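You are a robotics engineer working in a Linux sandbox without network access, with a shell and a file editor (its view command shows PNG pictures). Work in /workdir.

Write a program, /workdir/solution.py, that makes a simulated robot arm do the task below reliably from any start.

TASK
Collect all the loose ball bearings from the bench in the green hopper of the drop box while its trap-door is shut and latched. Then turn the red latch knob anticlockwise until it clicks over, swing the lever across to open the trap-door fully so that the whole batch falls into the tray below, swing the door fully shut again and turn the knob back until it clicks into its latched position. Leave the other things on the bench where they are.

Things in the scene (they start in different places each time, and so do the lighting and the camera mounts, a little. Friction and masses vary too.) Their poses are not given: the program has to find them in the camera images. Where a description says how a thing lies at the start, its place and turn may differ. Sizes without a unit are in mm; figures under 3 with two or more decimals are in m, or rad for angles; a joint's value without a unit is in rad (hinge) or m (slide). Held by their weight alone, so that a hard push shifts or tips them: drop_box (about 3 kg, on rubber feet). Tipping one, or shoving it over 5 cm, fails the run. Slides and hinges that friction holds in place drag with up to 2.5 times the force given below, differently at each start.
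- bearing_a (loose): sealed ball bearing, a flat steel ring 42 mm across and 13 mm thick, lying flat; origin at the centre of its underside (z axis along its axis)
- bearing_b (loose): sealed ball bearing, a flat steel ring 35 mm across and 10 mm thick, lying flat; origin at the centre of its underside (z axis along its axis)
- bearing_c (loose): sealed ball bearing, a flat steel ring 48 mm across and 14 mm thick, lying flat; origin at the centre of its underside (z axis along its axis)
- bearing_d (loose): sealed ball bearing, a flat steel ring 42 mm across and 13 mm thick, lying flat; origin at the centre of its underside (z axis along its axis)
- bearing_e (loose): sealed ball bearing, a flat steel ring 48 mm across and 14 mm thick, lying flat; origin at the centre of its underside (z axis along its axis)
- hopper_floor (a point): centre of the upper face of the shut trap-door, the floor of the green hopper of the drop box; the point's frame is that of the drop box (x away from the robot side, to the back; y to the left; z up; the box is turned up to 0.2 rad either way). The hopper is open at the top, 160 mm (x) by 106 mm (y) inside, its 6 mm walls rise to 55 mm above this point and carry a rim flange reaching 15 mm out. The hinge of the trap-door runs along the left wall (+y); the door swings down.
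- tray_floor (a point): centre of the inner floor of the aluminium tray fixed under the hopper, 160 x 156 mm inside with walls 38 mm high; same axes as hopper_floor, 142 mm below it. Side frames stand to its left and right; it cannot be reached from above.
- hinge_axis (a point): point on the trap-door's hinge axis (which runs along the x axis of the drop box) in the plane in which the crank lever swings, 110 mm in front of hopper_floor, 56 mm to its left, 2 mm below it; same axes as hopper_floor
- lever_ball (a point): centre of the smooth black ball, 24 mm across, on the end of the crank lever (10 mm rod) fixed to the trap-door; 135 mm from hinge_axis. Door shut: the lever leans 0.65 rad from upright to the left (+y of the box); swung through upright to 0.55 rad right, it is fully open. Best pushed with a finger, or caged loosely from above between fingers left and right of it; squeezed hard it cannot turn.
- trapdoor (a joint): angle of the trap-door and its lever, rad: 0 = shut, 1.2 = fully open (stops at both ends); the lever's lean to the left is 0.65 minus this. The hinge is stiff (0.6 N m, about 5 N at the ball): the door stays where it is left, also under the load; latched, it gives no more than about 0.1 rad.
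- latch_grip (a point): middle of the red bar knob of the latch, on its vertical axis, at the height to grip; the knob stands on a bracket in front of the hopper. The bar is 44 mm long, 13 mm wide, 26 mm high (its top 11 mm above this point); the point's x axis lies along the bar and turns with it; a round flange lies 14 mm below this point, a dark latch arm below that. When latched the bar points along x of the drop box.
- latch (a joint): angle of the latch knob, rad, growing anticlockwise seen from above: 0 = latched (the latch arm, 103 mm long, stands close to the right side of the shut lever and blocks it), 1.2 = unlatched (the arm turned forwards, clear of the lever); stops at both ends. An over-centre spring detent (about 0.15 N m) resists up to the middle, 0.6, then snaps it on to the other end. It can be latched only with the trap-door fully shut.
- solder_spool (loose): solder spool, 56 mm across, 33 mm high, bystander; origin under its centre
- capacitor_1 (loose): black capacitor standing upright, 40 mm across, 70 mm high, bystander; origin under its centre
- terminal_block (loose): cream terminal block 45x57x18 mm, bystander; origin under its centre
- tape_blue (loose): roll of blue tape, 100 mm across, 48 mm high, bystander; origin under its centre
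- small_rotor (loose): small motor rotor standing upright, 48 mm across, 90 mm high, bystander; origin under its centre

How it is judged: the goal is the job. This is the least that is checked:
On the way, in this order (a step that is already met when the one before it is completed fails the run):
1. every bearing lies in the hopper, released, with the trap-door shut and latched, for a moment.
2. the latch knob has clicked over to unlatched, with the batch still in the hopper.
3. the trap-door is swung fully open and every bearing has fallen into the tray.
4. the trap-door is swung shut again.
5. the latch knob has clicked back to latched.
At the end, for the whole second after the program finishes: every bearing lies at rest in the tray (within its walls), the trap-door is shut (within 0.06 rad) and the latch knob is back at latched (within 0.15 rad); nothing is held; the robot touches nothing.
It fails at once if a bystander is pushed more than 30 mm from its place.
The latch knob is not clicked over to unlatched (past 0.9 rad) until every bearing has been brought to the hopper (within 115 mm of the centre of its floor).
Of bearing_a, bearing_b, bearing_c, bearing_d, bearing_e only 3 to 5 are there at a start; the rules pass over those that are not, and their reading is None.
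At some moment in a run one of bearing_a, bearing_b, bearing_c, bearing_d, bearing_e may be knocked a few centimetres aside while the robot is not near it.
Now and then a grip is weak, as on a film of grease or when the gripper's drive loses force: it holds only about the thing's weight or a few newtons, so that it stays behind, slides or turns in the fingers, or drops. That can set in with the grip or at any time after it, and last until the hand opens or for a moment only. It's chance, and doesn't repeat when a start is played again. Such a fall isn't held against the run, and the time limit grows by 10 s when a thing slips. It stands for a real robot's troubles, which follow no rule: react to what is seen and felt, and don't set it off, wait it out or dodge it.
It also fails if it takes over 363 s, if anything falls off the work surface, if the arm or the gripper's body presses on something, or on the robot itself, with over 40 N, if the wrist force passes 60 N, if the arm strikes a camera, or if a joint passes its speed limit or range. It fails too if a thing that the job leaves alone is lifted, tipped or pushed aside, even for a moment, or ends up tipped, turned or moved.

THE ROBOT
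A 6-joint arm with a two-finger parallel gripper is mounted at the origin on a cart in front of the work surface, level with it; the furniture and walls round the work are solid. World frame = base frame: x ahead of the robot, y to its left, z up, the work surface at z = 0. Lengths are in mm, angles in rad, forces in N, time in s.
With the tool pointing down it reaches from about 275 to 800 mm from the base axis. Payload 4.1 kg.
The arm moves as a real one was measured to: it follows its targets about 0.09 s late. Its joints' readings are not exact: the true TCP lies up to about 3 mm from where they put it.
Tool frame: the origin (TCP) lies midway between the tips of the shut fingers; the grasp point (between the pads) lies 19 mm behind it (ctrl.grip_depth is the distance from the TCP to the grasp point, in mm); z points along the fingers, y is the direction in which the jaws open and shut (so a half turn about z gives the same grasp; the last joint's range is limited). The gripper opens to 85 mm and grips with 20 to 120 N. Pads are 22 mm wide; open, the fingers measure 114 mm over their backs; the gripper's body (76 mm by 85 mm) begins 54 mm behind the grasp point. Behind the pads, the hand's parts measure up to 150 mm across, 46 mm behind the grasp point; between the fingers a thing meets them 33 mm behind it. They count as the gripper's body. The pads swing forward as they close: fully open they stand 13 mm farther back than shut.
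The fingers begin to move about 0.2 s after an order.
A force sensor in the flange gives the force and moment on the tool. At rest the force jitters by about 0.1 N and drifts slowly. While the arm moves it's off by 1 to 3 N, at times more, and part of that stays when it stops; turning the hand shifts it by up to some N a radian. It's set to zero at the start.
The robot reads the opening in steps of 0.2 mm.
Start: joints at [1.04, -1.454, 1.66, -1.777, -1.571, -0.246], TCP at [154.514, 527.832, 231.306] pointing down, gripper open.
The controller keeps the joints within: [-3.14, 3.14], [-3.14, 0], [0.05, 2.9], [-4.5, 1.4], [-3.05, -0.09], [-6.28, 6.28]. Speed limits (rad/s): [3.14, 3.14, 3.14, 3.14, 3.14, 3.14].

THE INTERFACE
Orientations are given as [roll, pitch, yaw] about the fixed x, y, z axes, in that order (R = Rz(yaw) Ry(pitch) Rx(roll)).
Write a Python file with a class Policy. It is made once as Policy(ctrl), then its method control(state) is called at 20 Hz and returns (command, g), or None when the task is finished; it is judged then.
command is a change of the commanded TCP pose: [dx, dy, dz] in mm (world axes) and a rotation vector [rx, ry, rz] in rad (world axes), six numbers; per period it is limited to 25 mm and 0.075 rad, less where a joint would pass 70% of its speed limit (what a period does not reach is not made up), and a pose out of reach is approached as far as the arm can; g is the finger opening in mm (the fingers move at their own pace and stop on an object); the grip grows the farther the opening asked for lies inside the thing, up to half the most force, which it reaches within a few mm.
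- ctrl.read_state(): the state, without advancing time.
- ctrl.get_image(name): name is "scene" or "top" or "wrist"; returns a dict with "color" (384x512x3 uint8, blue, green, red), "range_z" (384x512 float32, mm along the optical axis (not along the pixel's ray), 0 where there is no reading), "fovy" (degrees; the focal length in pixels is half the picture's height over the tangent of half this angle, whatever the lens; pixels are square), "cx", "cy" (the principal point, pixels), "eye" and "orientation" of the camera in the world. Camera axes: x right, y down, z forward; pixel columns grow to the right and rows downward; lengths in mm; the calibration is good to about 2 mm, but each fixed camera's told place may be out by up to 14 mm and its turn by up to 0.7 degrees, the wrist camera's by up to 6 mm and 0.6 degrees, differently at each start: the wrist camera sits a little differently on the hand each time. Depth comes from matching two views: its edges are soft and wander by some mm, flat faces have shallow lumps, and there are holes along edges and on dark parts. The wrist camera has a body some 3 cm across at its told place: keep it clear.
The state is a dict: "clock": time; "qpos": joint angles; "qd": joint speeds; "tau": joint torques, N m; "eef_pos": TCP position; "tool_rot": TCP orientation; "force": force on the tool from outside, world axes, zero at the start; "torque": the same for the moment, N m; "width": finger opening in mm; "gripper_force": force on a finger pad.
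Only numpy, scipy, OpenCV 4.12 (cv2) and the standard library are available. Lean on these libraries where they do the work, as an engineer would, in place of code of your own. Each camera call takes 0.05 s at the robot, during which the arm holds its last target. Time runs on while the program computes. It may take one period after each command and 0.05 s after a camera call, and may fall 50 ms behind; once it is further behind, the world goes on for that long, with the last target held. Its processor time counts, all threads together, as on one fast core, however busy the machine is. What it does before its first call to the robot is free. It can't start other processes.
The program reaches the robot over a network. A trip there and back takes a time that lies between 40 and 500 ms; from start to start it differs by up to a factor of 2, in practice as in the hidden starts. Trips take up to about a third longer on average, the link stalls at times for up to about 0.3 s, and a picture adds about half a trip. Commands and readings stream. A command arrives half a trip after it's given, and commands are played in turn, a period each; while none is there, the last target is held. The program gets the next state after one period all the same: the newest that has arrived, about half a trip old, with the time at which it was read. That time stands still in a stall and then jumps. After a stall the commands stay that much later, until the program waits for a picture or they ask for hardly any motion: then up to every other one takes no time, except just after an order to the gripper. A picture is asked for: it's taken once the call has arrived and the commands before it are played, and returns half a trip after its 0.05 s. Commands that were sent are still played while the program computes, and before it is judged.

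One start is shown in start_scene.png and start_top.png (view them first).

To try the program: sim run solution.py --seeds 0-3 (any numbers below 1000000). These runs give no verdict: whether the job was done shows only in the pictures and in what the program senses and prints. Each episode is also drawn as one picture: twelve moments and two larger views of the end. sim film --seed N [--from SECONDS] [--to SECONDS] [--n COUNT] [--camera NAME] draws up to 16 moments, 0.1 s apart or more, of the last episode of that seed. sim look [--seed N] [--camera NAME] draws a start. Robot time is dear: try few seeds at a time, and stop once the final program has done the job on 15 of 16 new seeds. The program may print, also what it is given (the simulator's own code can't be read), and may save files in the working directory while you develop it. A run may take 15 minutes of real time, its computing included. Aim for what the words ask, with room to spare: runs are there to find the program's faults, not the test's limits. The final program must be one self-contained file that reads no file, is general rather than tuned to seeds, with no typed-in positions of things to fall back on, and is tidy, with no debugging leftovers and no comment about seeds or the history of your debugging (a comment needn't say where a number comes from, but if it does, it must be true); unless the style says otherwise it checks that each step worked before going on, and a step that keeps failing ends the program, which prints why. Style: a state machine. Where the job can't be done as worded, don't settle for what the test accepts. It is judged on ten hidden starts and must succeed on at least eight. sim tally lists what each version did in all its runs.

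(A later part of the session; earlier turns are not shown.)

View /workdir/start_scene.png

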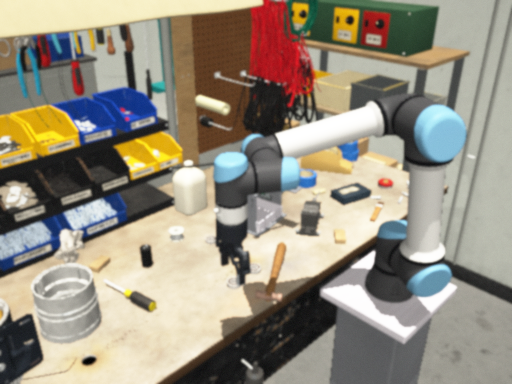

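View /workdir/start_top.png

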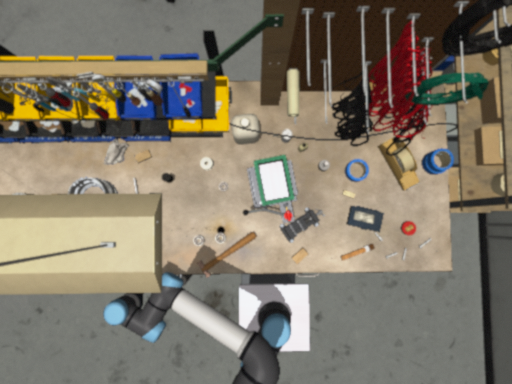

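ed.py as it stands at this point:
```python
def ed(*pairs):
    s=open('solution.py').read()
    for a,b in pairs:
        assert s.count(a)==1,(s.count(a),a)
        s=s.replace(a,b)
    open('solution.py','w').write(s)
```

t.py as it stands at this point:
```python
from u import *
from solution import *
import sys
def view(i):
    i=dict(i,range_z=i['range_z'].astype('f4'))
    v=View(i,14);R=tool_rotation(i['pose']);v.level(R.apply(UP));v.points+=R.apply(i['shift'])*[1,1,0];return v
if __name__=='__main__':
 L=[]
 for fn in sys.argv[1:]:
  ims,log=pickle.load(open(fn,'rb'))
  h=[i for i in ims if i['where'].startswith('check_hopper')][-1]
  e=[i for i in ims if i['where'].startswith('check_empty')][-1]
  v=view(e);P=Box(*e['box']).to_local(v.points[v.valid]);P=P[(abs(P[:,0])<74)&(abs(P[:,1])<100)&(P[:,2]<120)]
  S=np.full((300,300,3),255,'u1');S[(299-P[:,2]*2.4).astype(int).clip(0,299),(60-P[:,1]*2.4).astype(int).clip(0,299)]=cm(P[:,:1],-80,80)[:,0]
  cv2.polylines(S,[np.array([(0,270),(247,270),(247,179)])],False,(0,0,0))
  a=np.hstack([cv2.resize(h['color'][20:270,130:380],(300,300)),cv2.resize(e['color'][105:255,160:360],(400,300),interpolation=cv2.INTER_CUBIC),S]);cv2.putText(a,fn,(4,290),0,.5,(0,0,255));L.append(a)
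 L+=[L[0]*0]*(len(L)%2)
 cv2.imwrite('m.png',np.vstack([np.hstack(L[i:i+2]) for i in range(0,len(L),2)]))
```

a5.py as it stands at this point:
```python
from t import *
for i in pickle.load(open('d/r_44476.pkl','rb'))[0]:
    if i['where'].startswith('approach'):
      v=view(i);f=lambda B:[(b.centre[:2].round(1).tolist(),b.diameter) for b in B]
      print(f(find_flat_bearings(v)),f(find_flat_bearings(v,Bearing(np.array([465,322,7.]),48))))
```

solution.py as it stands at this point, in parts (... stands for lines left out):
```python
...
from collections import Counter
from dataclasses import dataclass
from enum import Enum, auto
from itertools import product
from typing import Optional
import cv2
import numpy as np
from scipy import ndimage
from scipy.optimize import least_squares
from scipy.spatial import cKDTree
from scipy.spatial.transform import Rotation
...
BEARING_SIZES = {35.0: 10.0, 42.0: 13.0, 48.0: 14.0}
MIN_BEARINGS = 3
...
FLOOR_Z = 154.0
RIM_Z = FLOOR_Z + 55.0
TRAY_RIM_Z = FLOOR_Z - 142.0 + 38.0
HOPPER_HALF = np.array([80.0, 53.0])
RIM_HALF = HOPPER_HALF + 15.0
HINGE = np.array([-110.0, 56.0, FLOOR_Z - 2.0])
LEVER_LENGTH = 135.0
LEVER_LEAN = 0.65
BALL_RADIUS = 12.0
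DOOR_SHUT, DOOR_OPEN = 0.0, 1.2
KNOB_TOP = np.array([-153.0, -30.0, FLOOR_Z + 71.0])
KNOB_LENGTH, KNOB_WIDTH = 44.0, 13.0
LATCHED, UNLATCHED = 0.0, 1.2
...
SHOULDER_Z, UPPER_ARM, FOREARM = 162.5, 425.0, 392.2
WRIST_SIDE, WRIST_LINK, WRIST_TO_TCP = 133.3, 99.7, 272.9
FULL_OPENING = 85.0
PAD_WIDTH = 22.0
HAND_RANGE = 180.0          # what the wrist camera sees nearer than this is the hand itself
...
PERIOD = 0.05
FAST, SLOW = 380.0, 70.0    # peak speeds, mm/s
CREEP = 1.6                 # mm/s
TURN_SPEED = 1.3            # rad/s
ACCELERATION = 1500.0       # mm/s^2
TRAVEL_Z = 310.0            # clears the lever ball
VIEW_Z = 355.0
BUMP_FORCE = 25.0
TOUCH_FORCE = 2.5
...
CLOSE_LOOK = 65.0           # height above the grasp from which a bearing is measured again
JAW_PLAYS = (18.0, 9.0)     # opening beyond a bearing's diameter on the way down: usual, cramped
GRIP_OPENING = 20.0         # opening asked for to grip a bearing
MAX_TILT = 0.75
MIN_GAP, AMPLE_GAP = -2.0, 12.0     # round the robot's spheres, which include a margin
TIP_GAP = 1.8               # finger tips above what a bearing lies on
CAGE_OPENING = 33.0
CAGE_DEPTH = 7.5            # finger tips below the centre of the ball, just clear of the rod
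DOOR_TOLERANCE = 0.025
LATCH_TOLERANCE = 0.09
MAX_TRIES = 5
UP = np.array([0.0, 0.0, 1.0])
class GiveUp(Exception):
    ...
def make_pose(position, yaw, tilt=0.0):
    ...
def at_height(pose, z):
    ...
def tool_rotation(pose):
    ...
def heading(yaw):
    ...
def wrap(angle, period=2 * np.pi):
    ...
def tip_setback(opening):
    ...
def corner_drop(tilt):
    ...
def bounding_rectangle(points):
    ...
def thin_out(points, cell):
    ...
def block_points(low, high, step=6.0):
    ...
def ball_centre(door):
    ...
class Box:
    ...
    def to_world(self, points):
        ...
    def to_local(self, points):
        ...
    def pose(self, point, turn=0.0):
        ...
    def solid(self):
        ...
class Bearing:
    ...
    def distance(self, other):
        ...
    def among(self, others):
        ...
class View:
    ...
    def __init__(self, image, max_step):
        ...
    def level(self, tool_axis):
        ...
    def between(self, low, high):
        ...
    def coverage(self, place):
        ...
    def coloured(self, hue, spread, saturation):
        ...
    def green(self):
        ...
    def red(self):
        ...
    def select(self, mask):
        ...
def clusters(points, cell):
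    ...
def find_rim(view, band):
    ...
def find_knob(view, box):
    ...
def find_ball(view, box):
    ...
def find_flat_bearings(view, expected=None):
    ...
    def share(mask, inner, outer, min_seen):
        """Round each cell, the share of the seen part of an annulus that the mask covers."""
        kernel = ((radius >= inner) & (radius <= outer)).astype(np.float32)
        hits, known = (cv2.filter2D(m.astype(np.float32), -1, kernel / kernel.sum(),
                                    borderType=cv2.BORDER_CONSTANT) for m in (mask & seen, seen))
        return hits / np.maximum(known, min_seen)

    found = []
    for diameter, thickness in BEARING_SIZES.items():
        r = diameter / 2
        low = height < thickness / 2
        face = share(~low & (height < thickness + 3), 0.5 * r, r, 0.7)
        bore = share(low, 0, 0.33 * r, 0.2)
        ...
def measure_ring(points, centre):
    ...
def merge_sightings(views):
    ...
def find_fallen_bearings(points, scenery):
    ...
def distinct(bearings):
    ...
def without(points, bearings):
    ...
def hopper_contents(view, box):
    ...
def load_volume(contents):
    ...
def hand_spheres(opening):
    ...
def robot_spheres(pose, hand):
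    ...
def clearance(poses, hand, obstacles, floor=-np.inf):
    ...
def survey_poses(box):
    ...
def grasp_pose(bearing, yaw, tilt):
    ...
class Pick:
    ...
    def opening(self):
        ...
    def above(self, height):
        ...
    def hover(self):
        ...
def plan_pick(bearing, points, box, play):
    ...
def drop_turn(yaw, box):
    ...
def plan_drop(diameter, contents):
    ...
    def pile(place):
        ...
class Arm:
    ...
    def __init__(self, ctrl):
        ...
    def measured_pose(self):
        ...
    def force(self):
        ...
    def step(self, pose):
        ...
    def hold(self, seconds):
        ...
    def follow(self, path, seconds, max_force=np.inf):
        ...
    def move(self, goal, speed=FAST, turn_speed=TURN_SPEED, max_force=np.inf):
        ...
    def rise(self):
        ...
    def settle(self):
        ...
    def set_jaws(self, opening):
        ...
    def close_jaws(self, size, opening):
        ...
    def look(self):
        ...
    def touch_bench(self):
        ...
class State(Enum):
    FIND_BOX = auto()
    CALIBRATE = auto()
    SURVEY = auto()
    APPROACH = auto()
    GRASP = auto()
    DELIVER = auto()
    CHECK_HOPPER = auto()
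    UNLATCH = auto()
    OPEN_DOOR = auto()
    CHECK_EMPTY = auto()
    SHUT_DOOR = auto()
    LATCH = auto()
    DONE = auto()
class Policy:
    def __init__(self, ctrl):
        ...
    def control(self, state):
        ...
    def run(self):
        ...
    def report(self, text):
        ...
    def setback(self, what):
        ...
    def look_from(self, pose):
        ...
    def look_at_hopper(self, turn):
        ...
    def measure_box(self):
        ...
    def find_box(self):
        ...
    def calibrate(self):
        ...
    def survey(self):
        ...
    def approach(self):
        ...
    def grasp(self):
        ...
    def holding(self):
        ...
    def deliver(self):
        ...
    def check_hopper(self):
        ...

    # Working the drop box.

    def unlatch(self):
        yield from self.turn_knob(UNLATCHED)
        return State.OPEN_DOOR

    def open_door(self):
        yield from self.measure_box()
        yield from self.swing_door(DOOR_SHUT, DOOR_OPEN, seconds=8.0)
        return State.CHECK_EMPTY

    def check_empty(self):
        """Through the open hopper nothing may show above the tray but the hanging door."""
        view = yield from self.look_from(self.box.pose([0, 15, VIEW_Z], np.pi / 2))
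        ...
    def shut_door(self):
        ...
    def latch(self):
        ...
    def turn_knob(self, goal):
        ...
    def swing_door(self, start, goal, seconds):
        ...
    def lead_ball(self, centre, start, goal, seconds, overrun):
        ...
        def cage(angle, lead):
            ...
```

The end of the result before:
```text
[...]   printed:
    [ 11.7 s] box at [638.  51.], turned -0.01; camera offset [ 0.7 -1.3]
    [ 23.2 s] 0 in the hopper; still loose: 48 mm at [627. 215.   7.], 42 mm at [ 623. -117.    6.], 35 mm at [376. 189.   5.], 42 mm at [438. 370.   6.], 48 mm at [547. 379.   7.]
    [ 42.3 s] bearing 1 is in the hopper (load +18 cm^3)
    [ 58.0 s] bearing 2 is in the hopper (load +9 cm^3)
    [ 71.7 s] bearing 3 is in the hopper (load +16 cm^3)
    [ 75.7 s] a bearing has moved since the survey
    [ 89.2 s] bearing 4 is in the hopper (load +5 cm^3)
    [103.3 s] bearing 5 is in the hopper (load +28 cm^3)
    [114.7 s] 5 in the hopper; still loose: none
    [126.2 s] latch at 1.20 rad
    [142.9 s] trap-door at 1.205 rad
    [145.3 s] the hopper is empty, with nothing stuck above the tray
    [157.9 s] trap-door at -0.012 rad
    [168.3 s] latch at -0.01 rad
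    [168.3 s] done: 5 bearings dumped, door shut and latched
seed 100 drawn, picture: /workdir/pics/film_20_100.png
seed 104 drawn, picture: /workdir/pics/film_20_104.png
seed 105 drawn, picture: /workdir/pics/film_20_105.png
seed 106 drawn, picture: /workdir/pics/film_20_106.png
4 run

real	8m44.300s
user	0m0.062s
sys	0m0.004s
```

```bash
cd /workdir; cat > tr.py <<'E'
import re,sys,subprocess,cv2,numpy as np
t=''.join(open(f).read() for f in sys.argv[1:]);L=[]
def film(s,a,cam):
    o=subprocess.run(f'sim film --seed {s} --from {a:.2f} --to {a+.1:.2f} --n 2 --camera {cam}',shell=True,capture_output=True,text=True).stdout
    return cv2.imread(o.split()[-1])[:450,:600]
for s,b in re.findall(r'seed (\d+): (.*?)(?=\nseed )',t,re.S):
    m=re.search(r'\[ *([\d.]+) s\] the hopper is empty',b)
    if not m: continue
    n=re.search(r'done: (\d)',b)
    a=cv2.resize(film(s,float(m[1])-.4,'wrist')[125:305,180:420],(400,300),interpolation=cv2.INTER_CUBIC)
    st=film(s,0,'top');en=cv2.imread(re.search(rf'seed {s} drawn, picture: (\S+)',t)[1])[-450:,600:]
    c=lambda i:cv2.resize(i[140:310,170:470],(530,300),interpolation=cv2.INTER_CUBIC)
    a=np.hstack([a,c(st),c(en),c(cv2.absdiff(st,en))]);cv2.putText(a,f'{s}: {n and n[1]}',(5,22),0,.8,(0,0,255),2);L.append(a)
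cv2.imwrite('m.png',np.vstack(L))
E
python3 tr.py b2.txt; sim run solution.py --seeds 107-110 | tee b3.txt
```

View /workdir/m.png

```text
seed 107: ran (143.2 s, 2.53 s of it while the program computed)
  peaks (forces smoothed over 0.04 s; joint_speed as a share of its limit): {'wrist_N': 16.35, 'joint_speed': 0.51}
  printed:
    [ 12.2 s] box at [645.  88.], turned 0.11; camera offset [ 2.  -1.8]
    [ 24.6 s] 0 in the hopper; still loose: 48 mm at [ 605. -275.    7.], 42 mm at [510. 355.   6.], 48 mm at [546. 289.   7.]
    [ 43.4 s] bearing 1 is in the hopper (load +11 cm^3)
    [ 58.0 s] bearing 2 is in the hopper (load +18 cm^3)
    [ 73.0 s] bearing 3 is in the hopper (load +30 cm^3)
    [ 85.3 s] 3 in the hopper; still loose: none
    [ 97.4 s] latch at 1.21 rad
    [114.8 s] trap-door at 1.204 rad
    [117.5 s] the hopper is empty, with nothing stuck above the tray
    [130.5 s] trap-door at -0.008 rad
    [141.7 s] latch at 0.00 rad
    [141.7 s] done: 3 bearings dumped, door shut and latched
seed 108: ran (182.06 s, 3.32 s of it while the program computed)
  peaks (forces smoothed over 0.04 s; joint_speed as a share of its limit): {'wrist_N': 19.46, 'joint_speed': 0.55}
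  printed:
    [ 12.8 s] box at [637.  -4.], turned -0.06; camera offset [5.9 0.8]
    [ 25.6 s] 0 in the hopper; still loose: 42 mm at [ 588. -205.    6.], 48 mm at [673. 202.   7.], 42 mm at [336. 259.   6.], 35 mm at [479. 387.   5.], 48 mm at [425. 434.   7.]
    [ 45.4 s] bearing 1 is in the hopper (load +6 cm^3)
    [ 49.7 s] a bearing has moved since the survey
    [ 63.8 s] bearing 2 is in the hopper (load +17 cm^3)
    [ 78.1 s] bearing 3 is in the hopper (load +12 cm^3)
    [ 93.4 s] bearing 4 is in the hopper (load +13 cm^3)
    [109.6 s] bearing 5 is in the hopper (load +35 cm^3)
    [122.5 s] 5 in the hopper; still loose: none
    [135.2 s] latch at 1.22 rad
    [152.6 s] trap-door at 1.205 rad
    [155.4 s] the hopper is empty, with nothing stuck above the tray
    [168.7 s] trap-door at 0.002 rad
    [180.6 s] latch at -0.00 rad
    [180.6 s] done: 5 bearings dumped, door shut and latched
seed 109: ran (199.9 s, 3.96 s of it while the program computed)
  peaks (forces smoothed over 0.04 s; joint_speed as a share of its limit): {'wrist_N': 15.41, 'joint_speed': 0.5}
  printed:
    [ 12.2 s] box at [661.  93.], turned -0.06; camera offset [ 0.4 -4.2]
    [ 24.5 s] 0 in the hopper; still loose: 42 mm at [ 652. -183.    6.], 48 mm at [501. 307.   7.], 42 mm at [489. 398.   6.], 48 mm at [487. 506.   7.], 35 mm at [385. 463.   5.]
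    [ 43.5 s] bearing 1 is in the hopper (load +11 cm^3)
    [ 61.1 s] bearing 2 is in the hopper (load +17 cm^3)
    [ 71.4 s] the bearing slipped out on lifting
    [ 83.8 s] 2 in the hopper; still loose: 42 mm at [ 651. -183.    6.], 48 mm at [487. 506.   7.], 35 mm at [386. 463.   5.]
    [100.2 s] bearing 3 is in the hopper (load +16 cm^3)
    [114.3 s] bearing 4 is in the hopper (load +11 cm^3)
    [129.8 s] bearing 5 is in the hopper (load +18 cm^3)
    [142.4 s] 5 in the hopper; still loose: none
    [154.4 s] latch at 1.20 rad
    [171.6 s] trap-door at 1.211 rad
    [174.2 s] the hopper is empty, with nothing stuck above the tray
    [187.3 s] trap-door at -0.002 rad
    [198.4 s] latch at -0.00 rad
    [198.4 s] done: 5 bearings dumped, door shut and latched
seed 110: ran (183.56 s, 3.59 s of it while the program computed)
  peaks (forces smoothed over 0.04 s; joint_speed as a share of its limit): {'wrist_N': 15.29, 'joint_speed': 0.6}
  printed:
    [  4.6 s] the hopper's rim is not seen whole
    [ 12.7 s] box at [585. 120.], turned 0.00; camera offset [ 5.3 -0. ]
    [ 24.5 s] 0 in the hopper; still loose: 42 mm at [630. -96.   6.], 42 mm at [365. 391.   6.], 48 mm at [452. 435.   7.], 35 mm at [573. 421.   5.], 48 mm at [433. 277.   7.]
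    [ 45.2 s] bearing 1 is in the hopper (load +6 cm^3)
    [ 61.4 s] bearing 2 is in the hopper (load +9 cm^3)
    [ 78.4 s] bearing 3 is in the hopper (load +17 cm^3)
    [ 86.8 s] a bearing has moved since the survey
    [100.8 s] bearing 4 is in the hopper (load +16 cm^3)
    [115.4 s] bearing 5 is in the hopper (load +23 cm^3)
    [127.3 s] 5 in the hopper; still loose: none
    [139.1 s] latch at 1.20 rad
    [155.9 s] trap-door at 1.205 rad
    [158.5 s] the hopper is empty, with nothing stuck above the tray
    [171.3 s] trap-door at -0.009 rad
    [182.1 s] latch at -0.00 rad
    [182.1 s] done: 5 bearings dumped, door shut and latched
seed 107 drawn, picture: /workdir/pics/film_24_107.png
seed 108 drawn, picture: /workdir/pics/film_24_108.png
seed 109 drawn, picture: /workdir/pics/film_24_109.png
seed 110 drawn, picture: /workdir/pics/film_24_110.png
4 run
```

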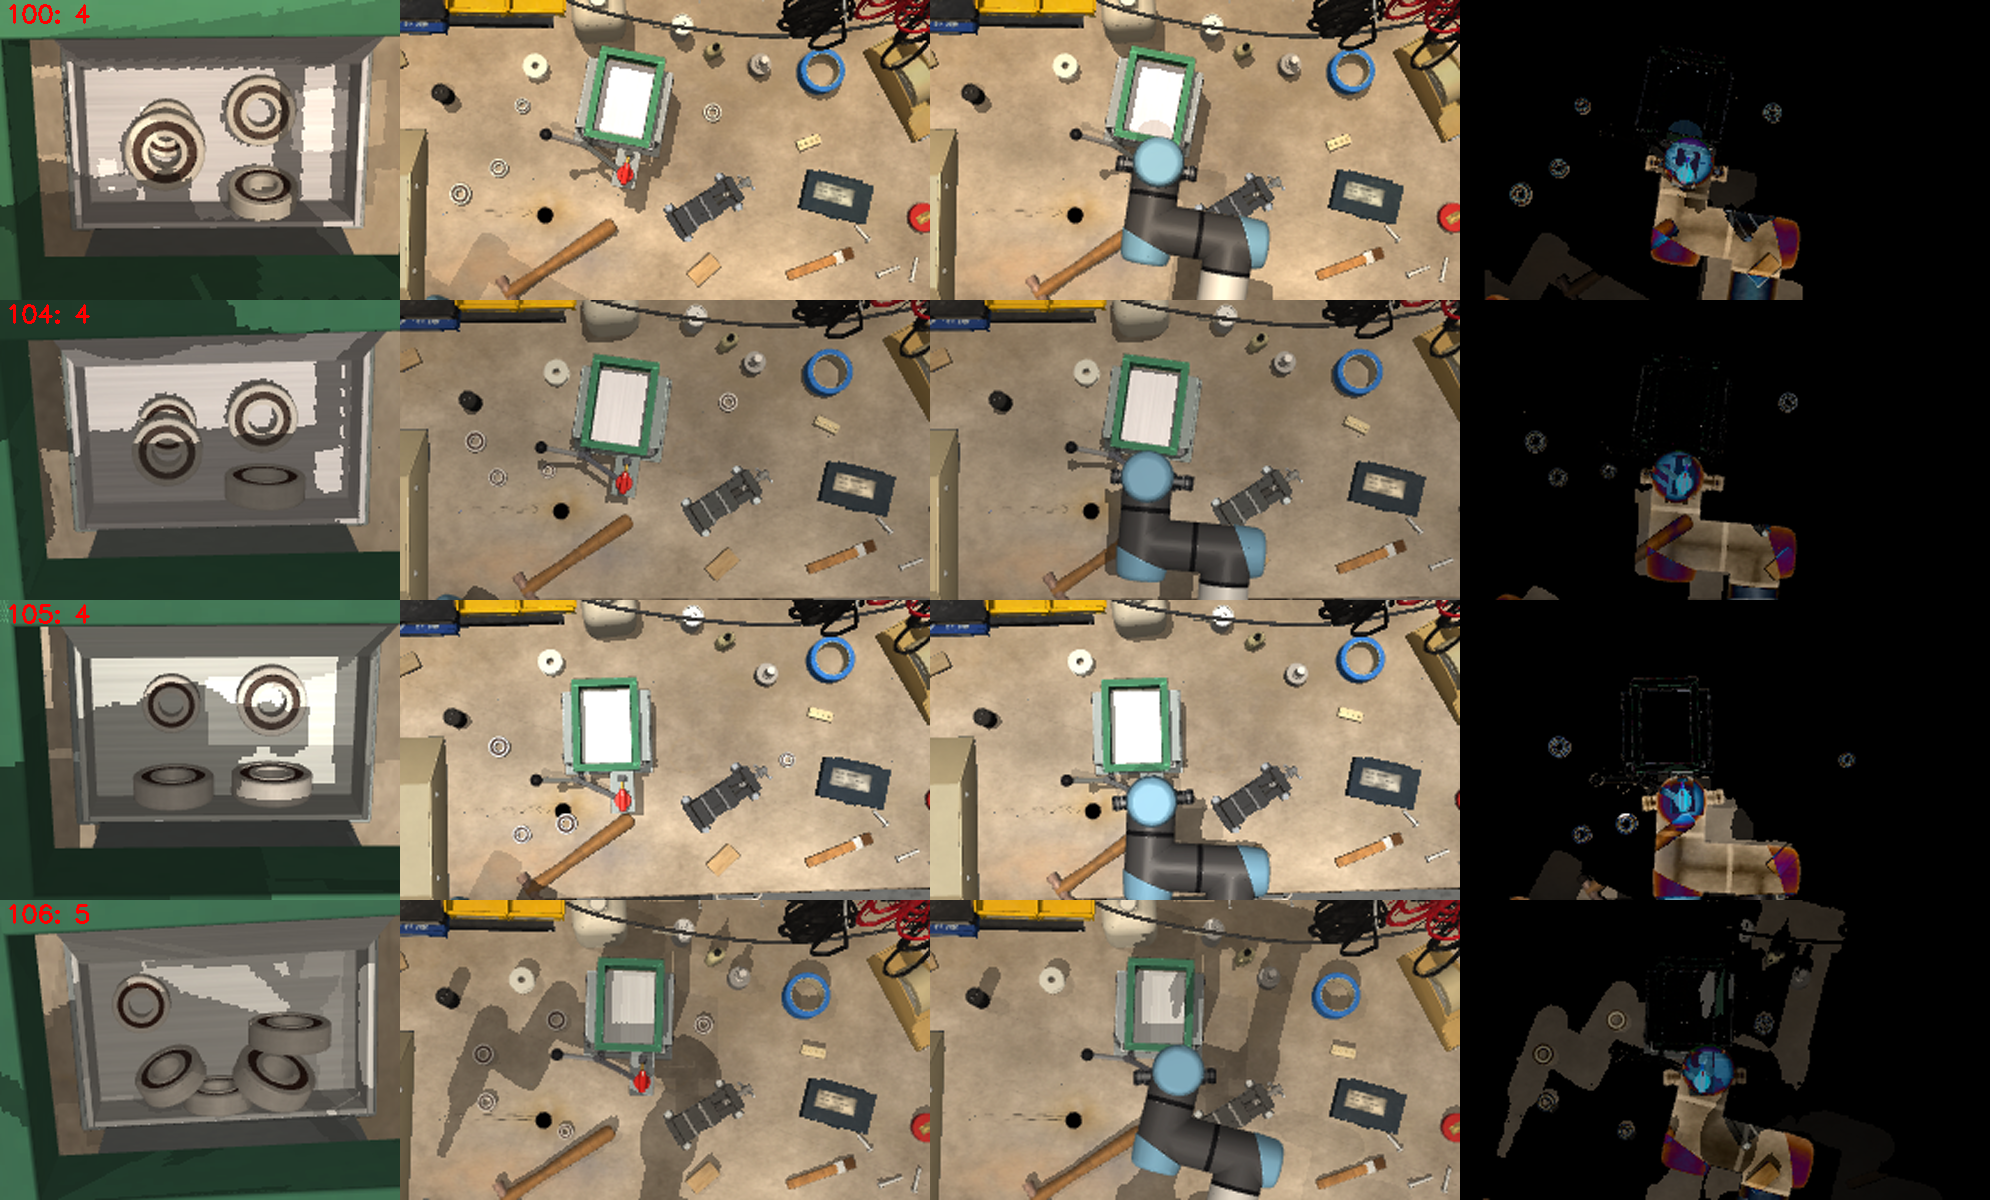

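```bash
cd /workdir; python3 tr.py b3.txt; cp m.png m3.png; sim run solution.py --seeds 111-114 > b4.txt; grep -v "is in the hopper\|drawn" b4.txt; python3 tr.py b4.txt
```

View /workdir/m3.png

View /workdir/m.png

```text
seed 111: ran (191.97 s, 3.95 s of it while the program computed)
  peaks (forces smoothed over 0.04 s; joint_speed as a share of its limit): {'wrist_N': 18.54, 'joint_speed': 0.52}
  printed:
    [ 12.9 s] box at [659.  34.], turned 0.08; camera offset [ 3.4 -0.6]
    [ 25.9 s] 0 in the hopper; still loose: 42 mm at [584. 207.   6.], 35 mm at [465. 233.   5.], 42 mm at [469. 279.   6.], 48 mm at [388. 232.   7.]
    [ 90.8 s] the bearing slipped out on lifting
    [103.8 s] 3 in the hopper; still loose: 48 mm at [392. 232.   7.]
    [132.2 s] 4 in the hopper; still loose: none
    [144.8 s] latch at 1.21 rad
    [162.7 s] trap-door at 1.200 rad
    [165.5 s] the hopper is empty, with nothing stuck above the tray
    [178.6 s] trap-door at -0.014 rad
    [190.5 s] latch at 0.01 rad
    [190.5 s] done: 4 bearings dumped, door shut and latched
seed 112: ran (178.68 s, 3.33 s of it while the program computed)
  peaks (forces smoothed over 0.04 s; joint_speed as a share of its limit): {'wrist_N': 18.11, 'joint_speed': 0.5}
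  printed:
    [ 11.7 s] box at [632. 110.], turned -0.18; camera offset [ 0.5 -3. ]
    [ 23.9 s] 0 in the hopper; still loose: 35 mm at [626. 310.   5.], 42 mm at [ 612. -147.    6.], 48 mm at [481. 290.   7.], 42 mm at [537. 445.   6.], 48 mm at [387. 270.   7.]
    [121.8 s] 5 in the hopper; still loose: none
    [133.6 s] latch at 1.21 rad
    [150.8 s] trap-door at 1.197 rad
    [153.4 s] the hopper is empty, with nothing stuck above the tray
    [166.2 s] trap-door at -0.009 rad
    [177.2 s] latch at -0.00 rad
    [177.2 s] done: 5 bearings dumped, door shut and latched
seed 113: ran (209.68 s, 7.35 s of it while the program computed)
  peaks (forces smoothed over 0.04 s; joint_speed as a share of its limit): {'wrist_N': 17.28, 'joint_speed': 0.52}
  printed:
    [ 12.6 s] box at [645.   0.], turned 0.05; camera offset [-3.5  1. ]
    [ 25.0 s] 0 in the hopper; still loose: 35 mm at [ 605. -254.    5.], 42 mm at [581. 378.   6.]
    [ 71.3 s] 2 in the hopper; still loose: none
    [ 71.3 s] a bearing is missing
    [ 84.2 s] 2 in the hopper; still loose: none
    [ 84.2 s] a bearing is missing
    [ 97.1 s] 2 in the hopper; still loose: none
    [ 97.1 s] a bearing is missing
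    [110.1 s] 2 in the hopper; still loose: none
    [110.1 s] a bearing is missing
    [123.2 s] 2 in the hopper; still loose: 48 mm at [401. 243.   7.]
    [151.6 s] 3 in the hopper; still loose: none
    [164.0 s] latch at 1.19 rad
    [181.3 s] trap-door at 1.201 rad
    [184.0 s] the hopper is empty, with nothing stuck above the tray
    [196.9 s] trap-door at 0.002 rad
    [208.2 s] latch at -0.00 rad
    [208.2 s] done: 3 bearings dumped, door shut and latched
seed 114: ran (185.48 s, 5.22 s of it while the program computed)
  peaks (forces smoothed over 0.04 s; joint_speed as a share of its limit): {'wrist_N': 15.99, 'joint_speed': 0.57}
  printed:
    [ 11.6 s] box at [633.  42.], turned 0.09; camera offset [3.6 0. ]
    [ 23.3 s] 0 in the hopper; still loose: 42 mm at [ 597. -259.    6.], 48 mm at [502. 345.   7.], 42 mm at [586. 407.   6.]
    [ 51.6 s] the bearing slipped out on lifting
    [ 62.8 s] 1 in the hopper; still loose: 42 mm at [ 597. -258.    6.], 48 mm at [497. 339.   7.]
    [ 88.7 s] the bearing slipped out on lifting
    [101.2 s] 2 in the hopper; still loose: 42 mm at [ 597. -258.    6.]
    [129.7 s] 3 in the hopper; still loose: none
    [141.5 s] latch at 1.21 rad
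    [158.3 s] trap-door at 1.205 rad
    [160.9 s] the hopper is empty, with nothing stuck above the tray
    [173.5 s] trap-door at -0.006 rad
    [184.1 s] latch at 0.00 rad
    [184.1 s] done: 3 bearings dumped, door shut and latched
4 run
```

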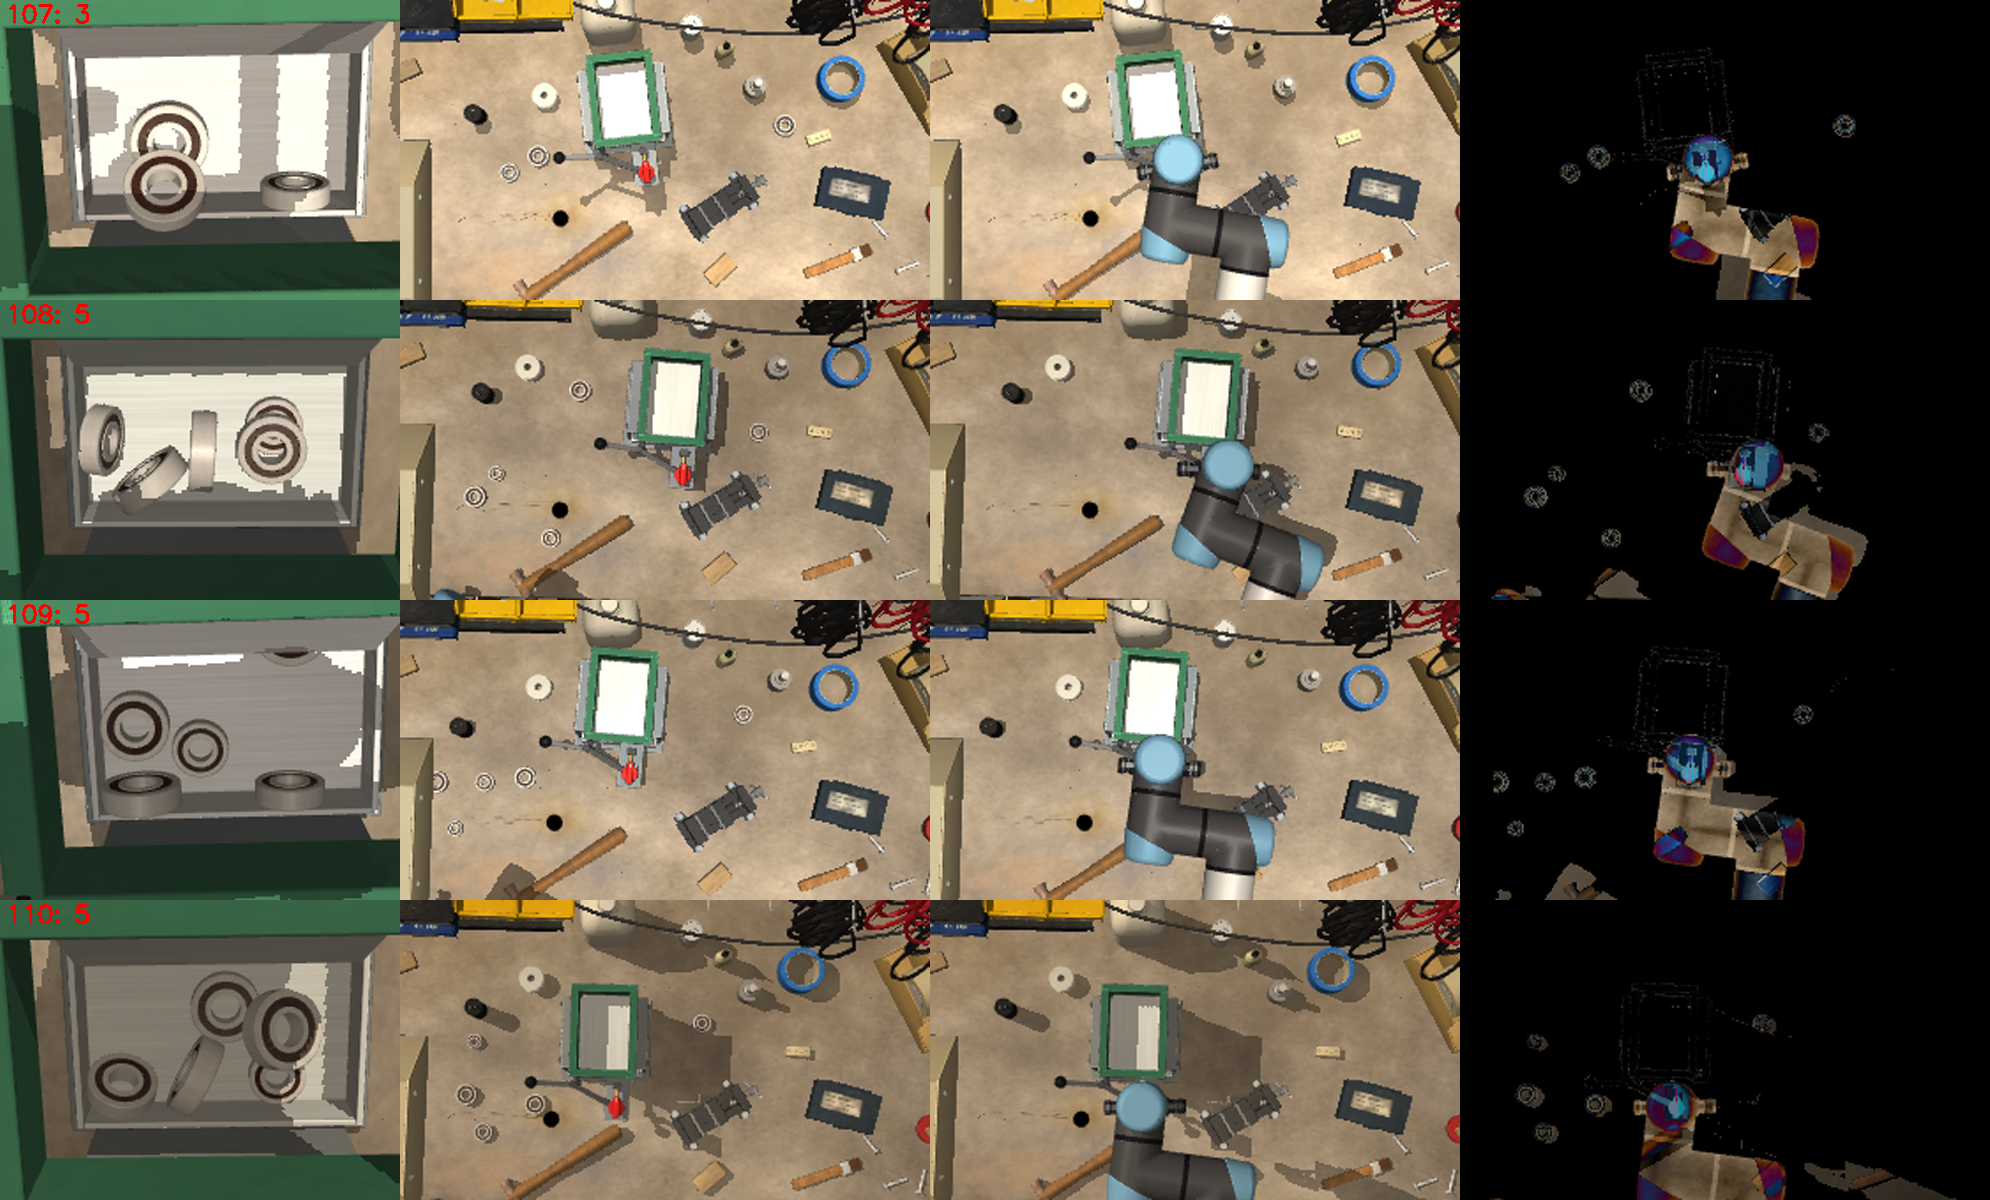

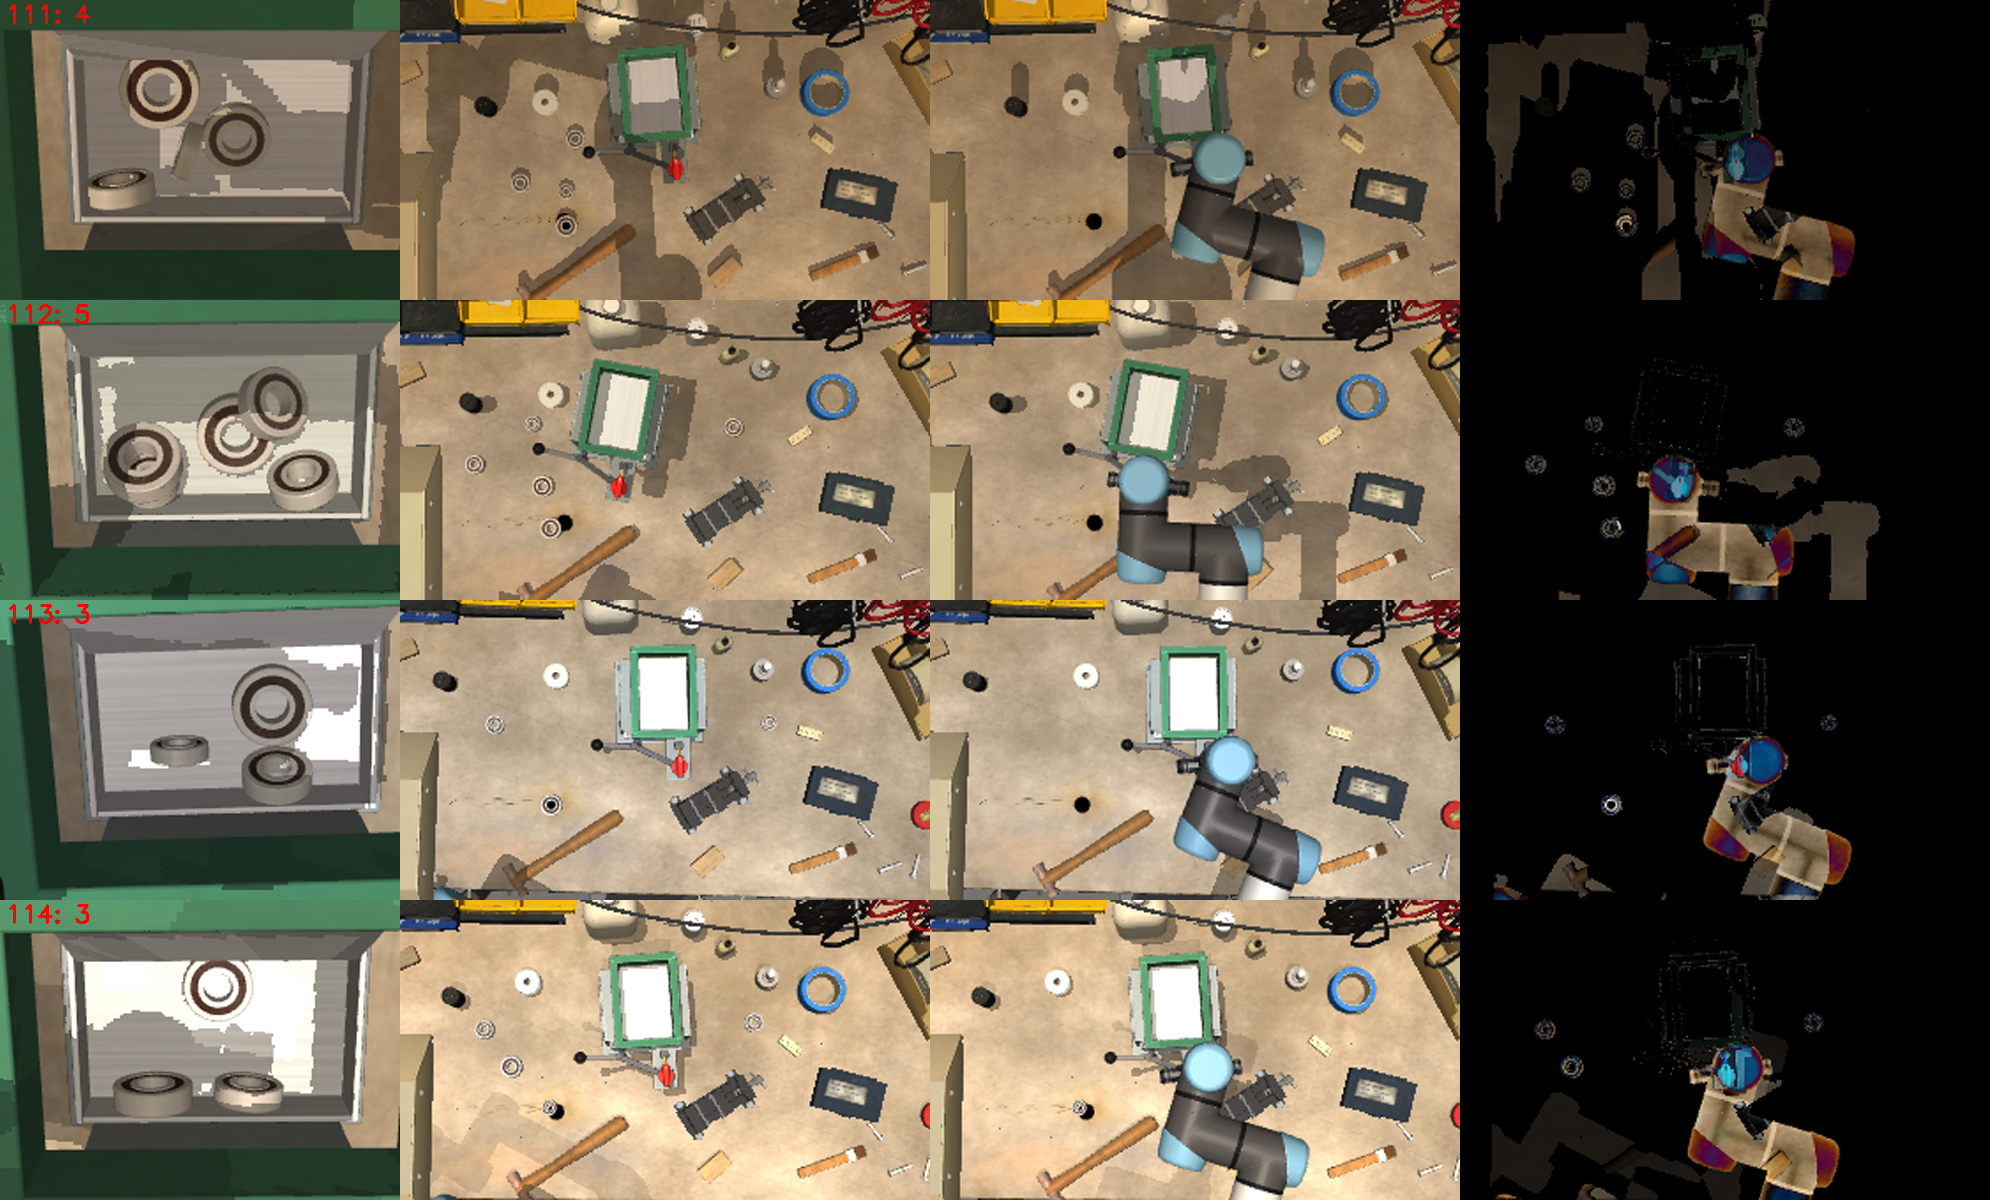

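```bash
cd /workdir; cp solution.py old.py; python3 - <<'E'
from ed import ed
ed(('bore = share(low, 0, 0.33 * r, 0.2)','bore = 1 - share(~low, 0, 0.33 * r, 0.6)    # over a hole in the bench it has no depth'),
('0.5 * r, r, 0.7)','0.5 * r, r, 0.62)'),
('DOOR_SHUT, DOOR_OPEN, seconds=8.0)','DOOR_SHUT, DOOR_OPEN, seconds=1.8)'),
('''    def open_door(self):
''','''    def open_door(self):
        """A brisk swing drops the batch steeply, clear of the tray's far wall."""
'''))
E
cat > a5.py <<'E'
from t import *
import glob,old
n=0
for fn in glob.glob('d/r_*.pkl'):
  for i in pickle.load(open(fn,'rb'))[0]:
    if i['where'].startswith(('survey','approach')):
      v=view(i);a,b=old.find_flat_bearings(v),find_flat_bearings(v);n+=len(b)
      for x in b:
        if not x.among(a): print(fn,'new',x.centre.round(),round(v.coverage(x.centre),2))
      for x in a:
        if not x.among(b): print(fn,'lost',x.centre.round())
print(n)
E
python3 a5.py; python3 mk.py; sim run dbg.py --seeds 107,113 > b5.txt;  grep -v "is in the hopper\|drawn\|pick" b5.txt; python3 tr.py b5.txt
```

View /workdir/m.png

```text
d/r_44476.pkl new [466. 322.   6.] 0.54
d/r_44476.pkl new [472. 319.   6.] 0.58
141
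seed 107: ran (137.13 s, 2.79 s of it while the program computed)
  peaks (forces smoothed over 0.04 s; joint_speed as a share of its limit): {'wrist_N': 16.57, 'joint_speed': 0.52}
  printed:
    [ 12.3 s] box at [645.  88.], turned 0.11; camera offset [ 1.9 -1.9]
    [ 24.6 s] 0 in the hopper; still loose: 48 mm at [ 605. -274.    7.], 42 mm at [509. 355.   6.], 48 mm at [546. 290.   7.]
    [ 85.3 s] 3 in the hopper; still loose: none
    [ 97.5 s] latch at 1.20 rad
    [108.5 s] trap-door at 1.197 rad
    [111.2 s] the hopper is empty, with nothing stuck above the tray
    [124.1 s] trap-door at -0.010 rad
    [135.5 s] latch at -0.01 rad
    [135.5 s] done: 3 bearings dumped, door shut and latched
    d/r_42307.pkl bench_z 0.98 trip 0.53
    {'find_box': 5, 'calibrate': 4, 'survey': 5, 'approach': 6, 'grasp': 17, 'deliver': 5, 'check_hopper': 5, 'unlatch': 13, 'open_door': 17, 'check_empty': 3, 'shut_door': 16, 'latch': 12, '': 1} wall 356 in images 64 33
seed 113: ran (138.07 s, 2.5 s of it while the program computed)
  peaks (forces smoothed over 0.04 s; joint_speed as a share of its limit): {'wrist_N': 17.31, 'joint_speed': 0.52}
  printed:
    [ 12.6 s] box at [645.   0.], turned 0.05; camera offset [-3.5  1. ]
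    [ 25.0 s] 0 in the hopper; still loose: 35 mm at [ 605. -254.    5.], 42 mm at [581. 378.   6.], 48 mm at [399. 241.   7.]
    [ 86.2 s] 3 in the hopper; still loose: none
    [ 98.6 s] latch at 1.20 rad
    [109.8 s] trap-door at 1.197 rad
    [112.5 s] the hopper is empty, with nothing stuck above the tray
    [125.3 s] trap-door at 0.003 rad
    [136.5 s] latch at -0.01 rad
    [136.5 s] done: 3 bearings dumped, door shut and latched
    d/r_46301.pkl bench_z 1.26 trip 0.55
    {'find_box': 4, 'calibrate': 5, 'survey': 6, 'approach': 6, 'grasp': 26, 'deliver': 6, 'check_hopper': 5, 'unlatch': 15, 'open_door': 14, 'check_empty': 2, 'shut_door': 19, 'latch': 14, '': 1} wall 346 in images 57 33
2 run
```

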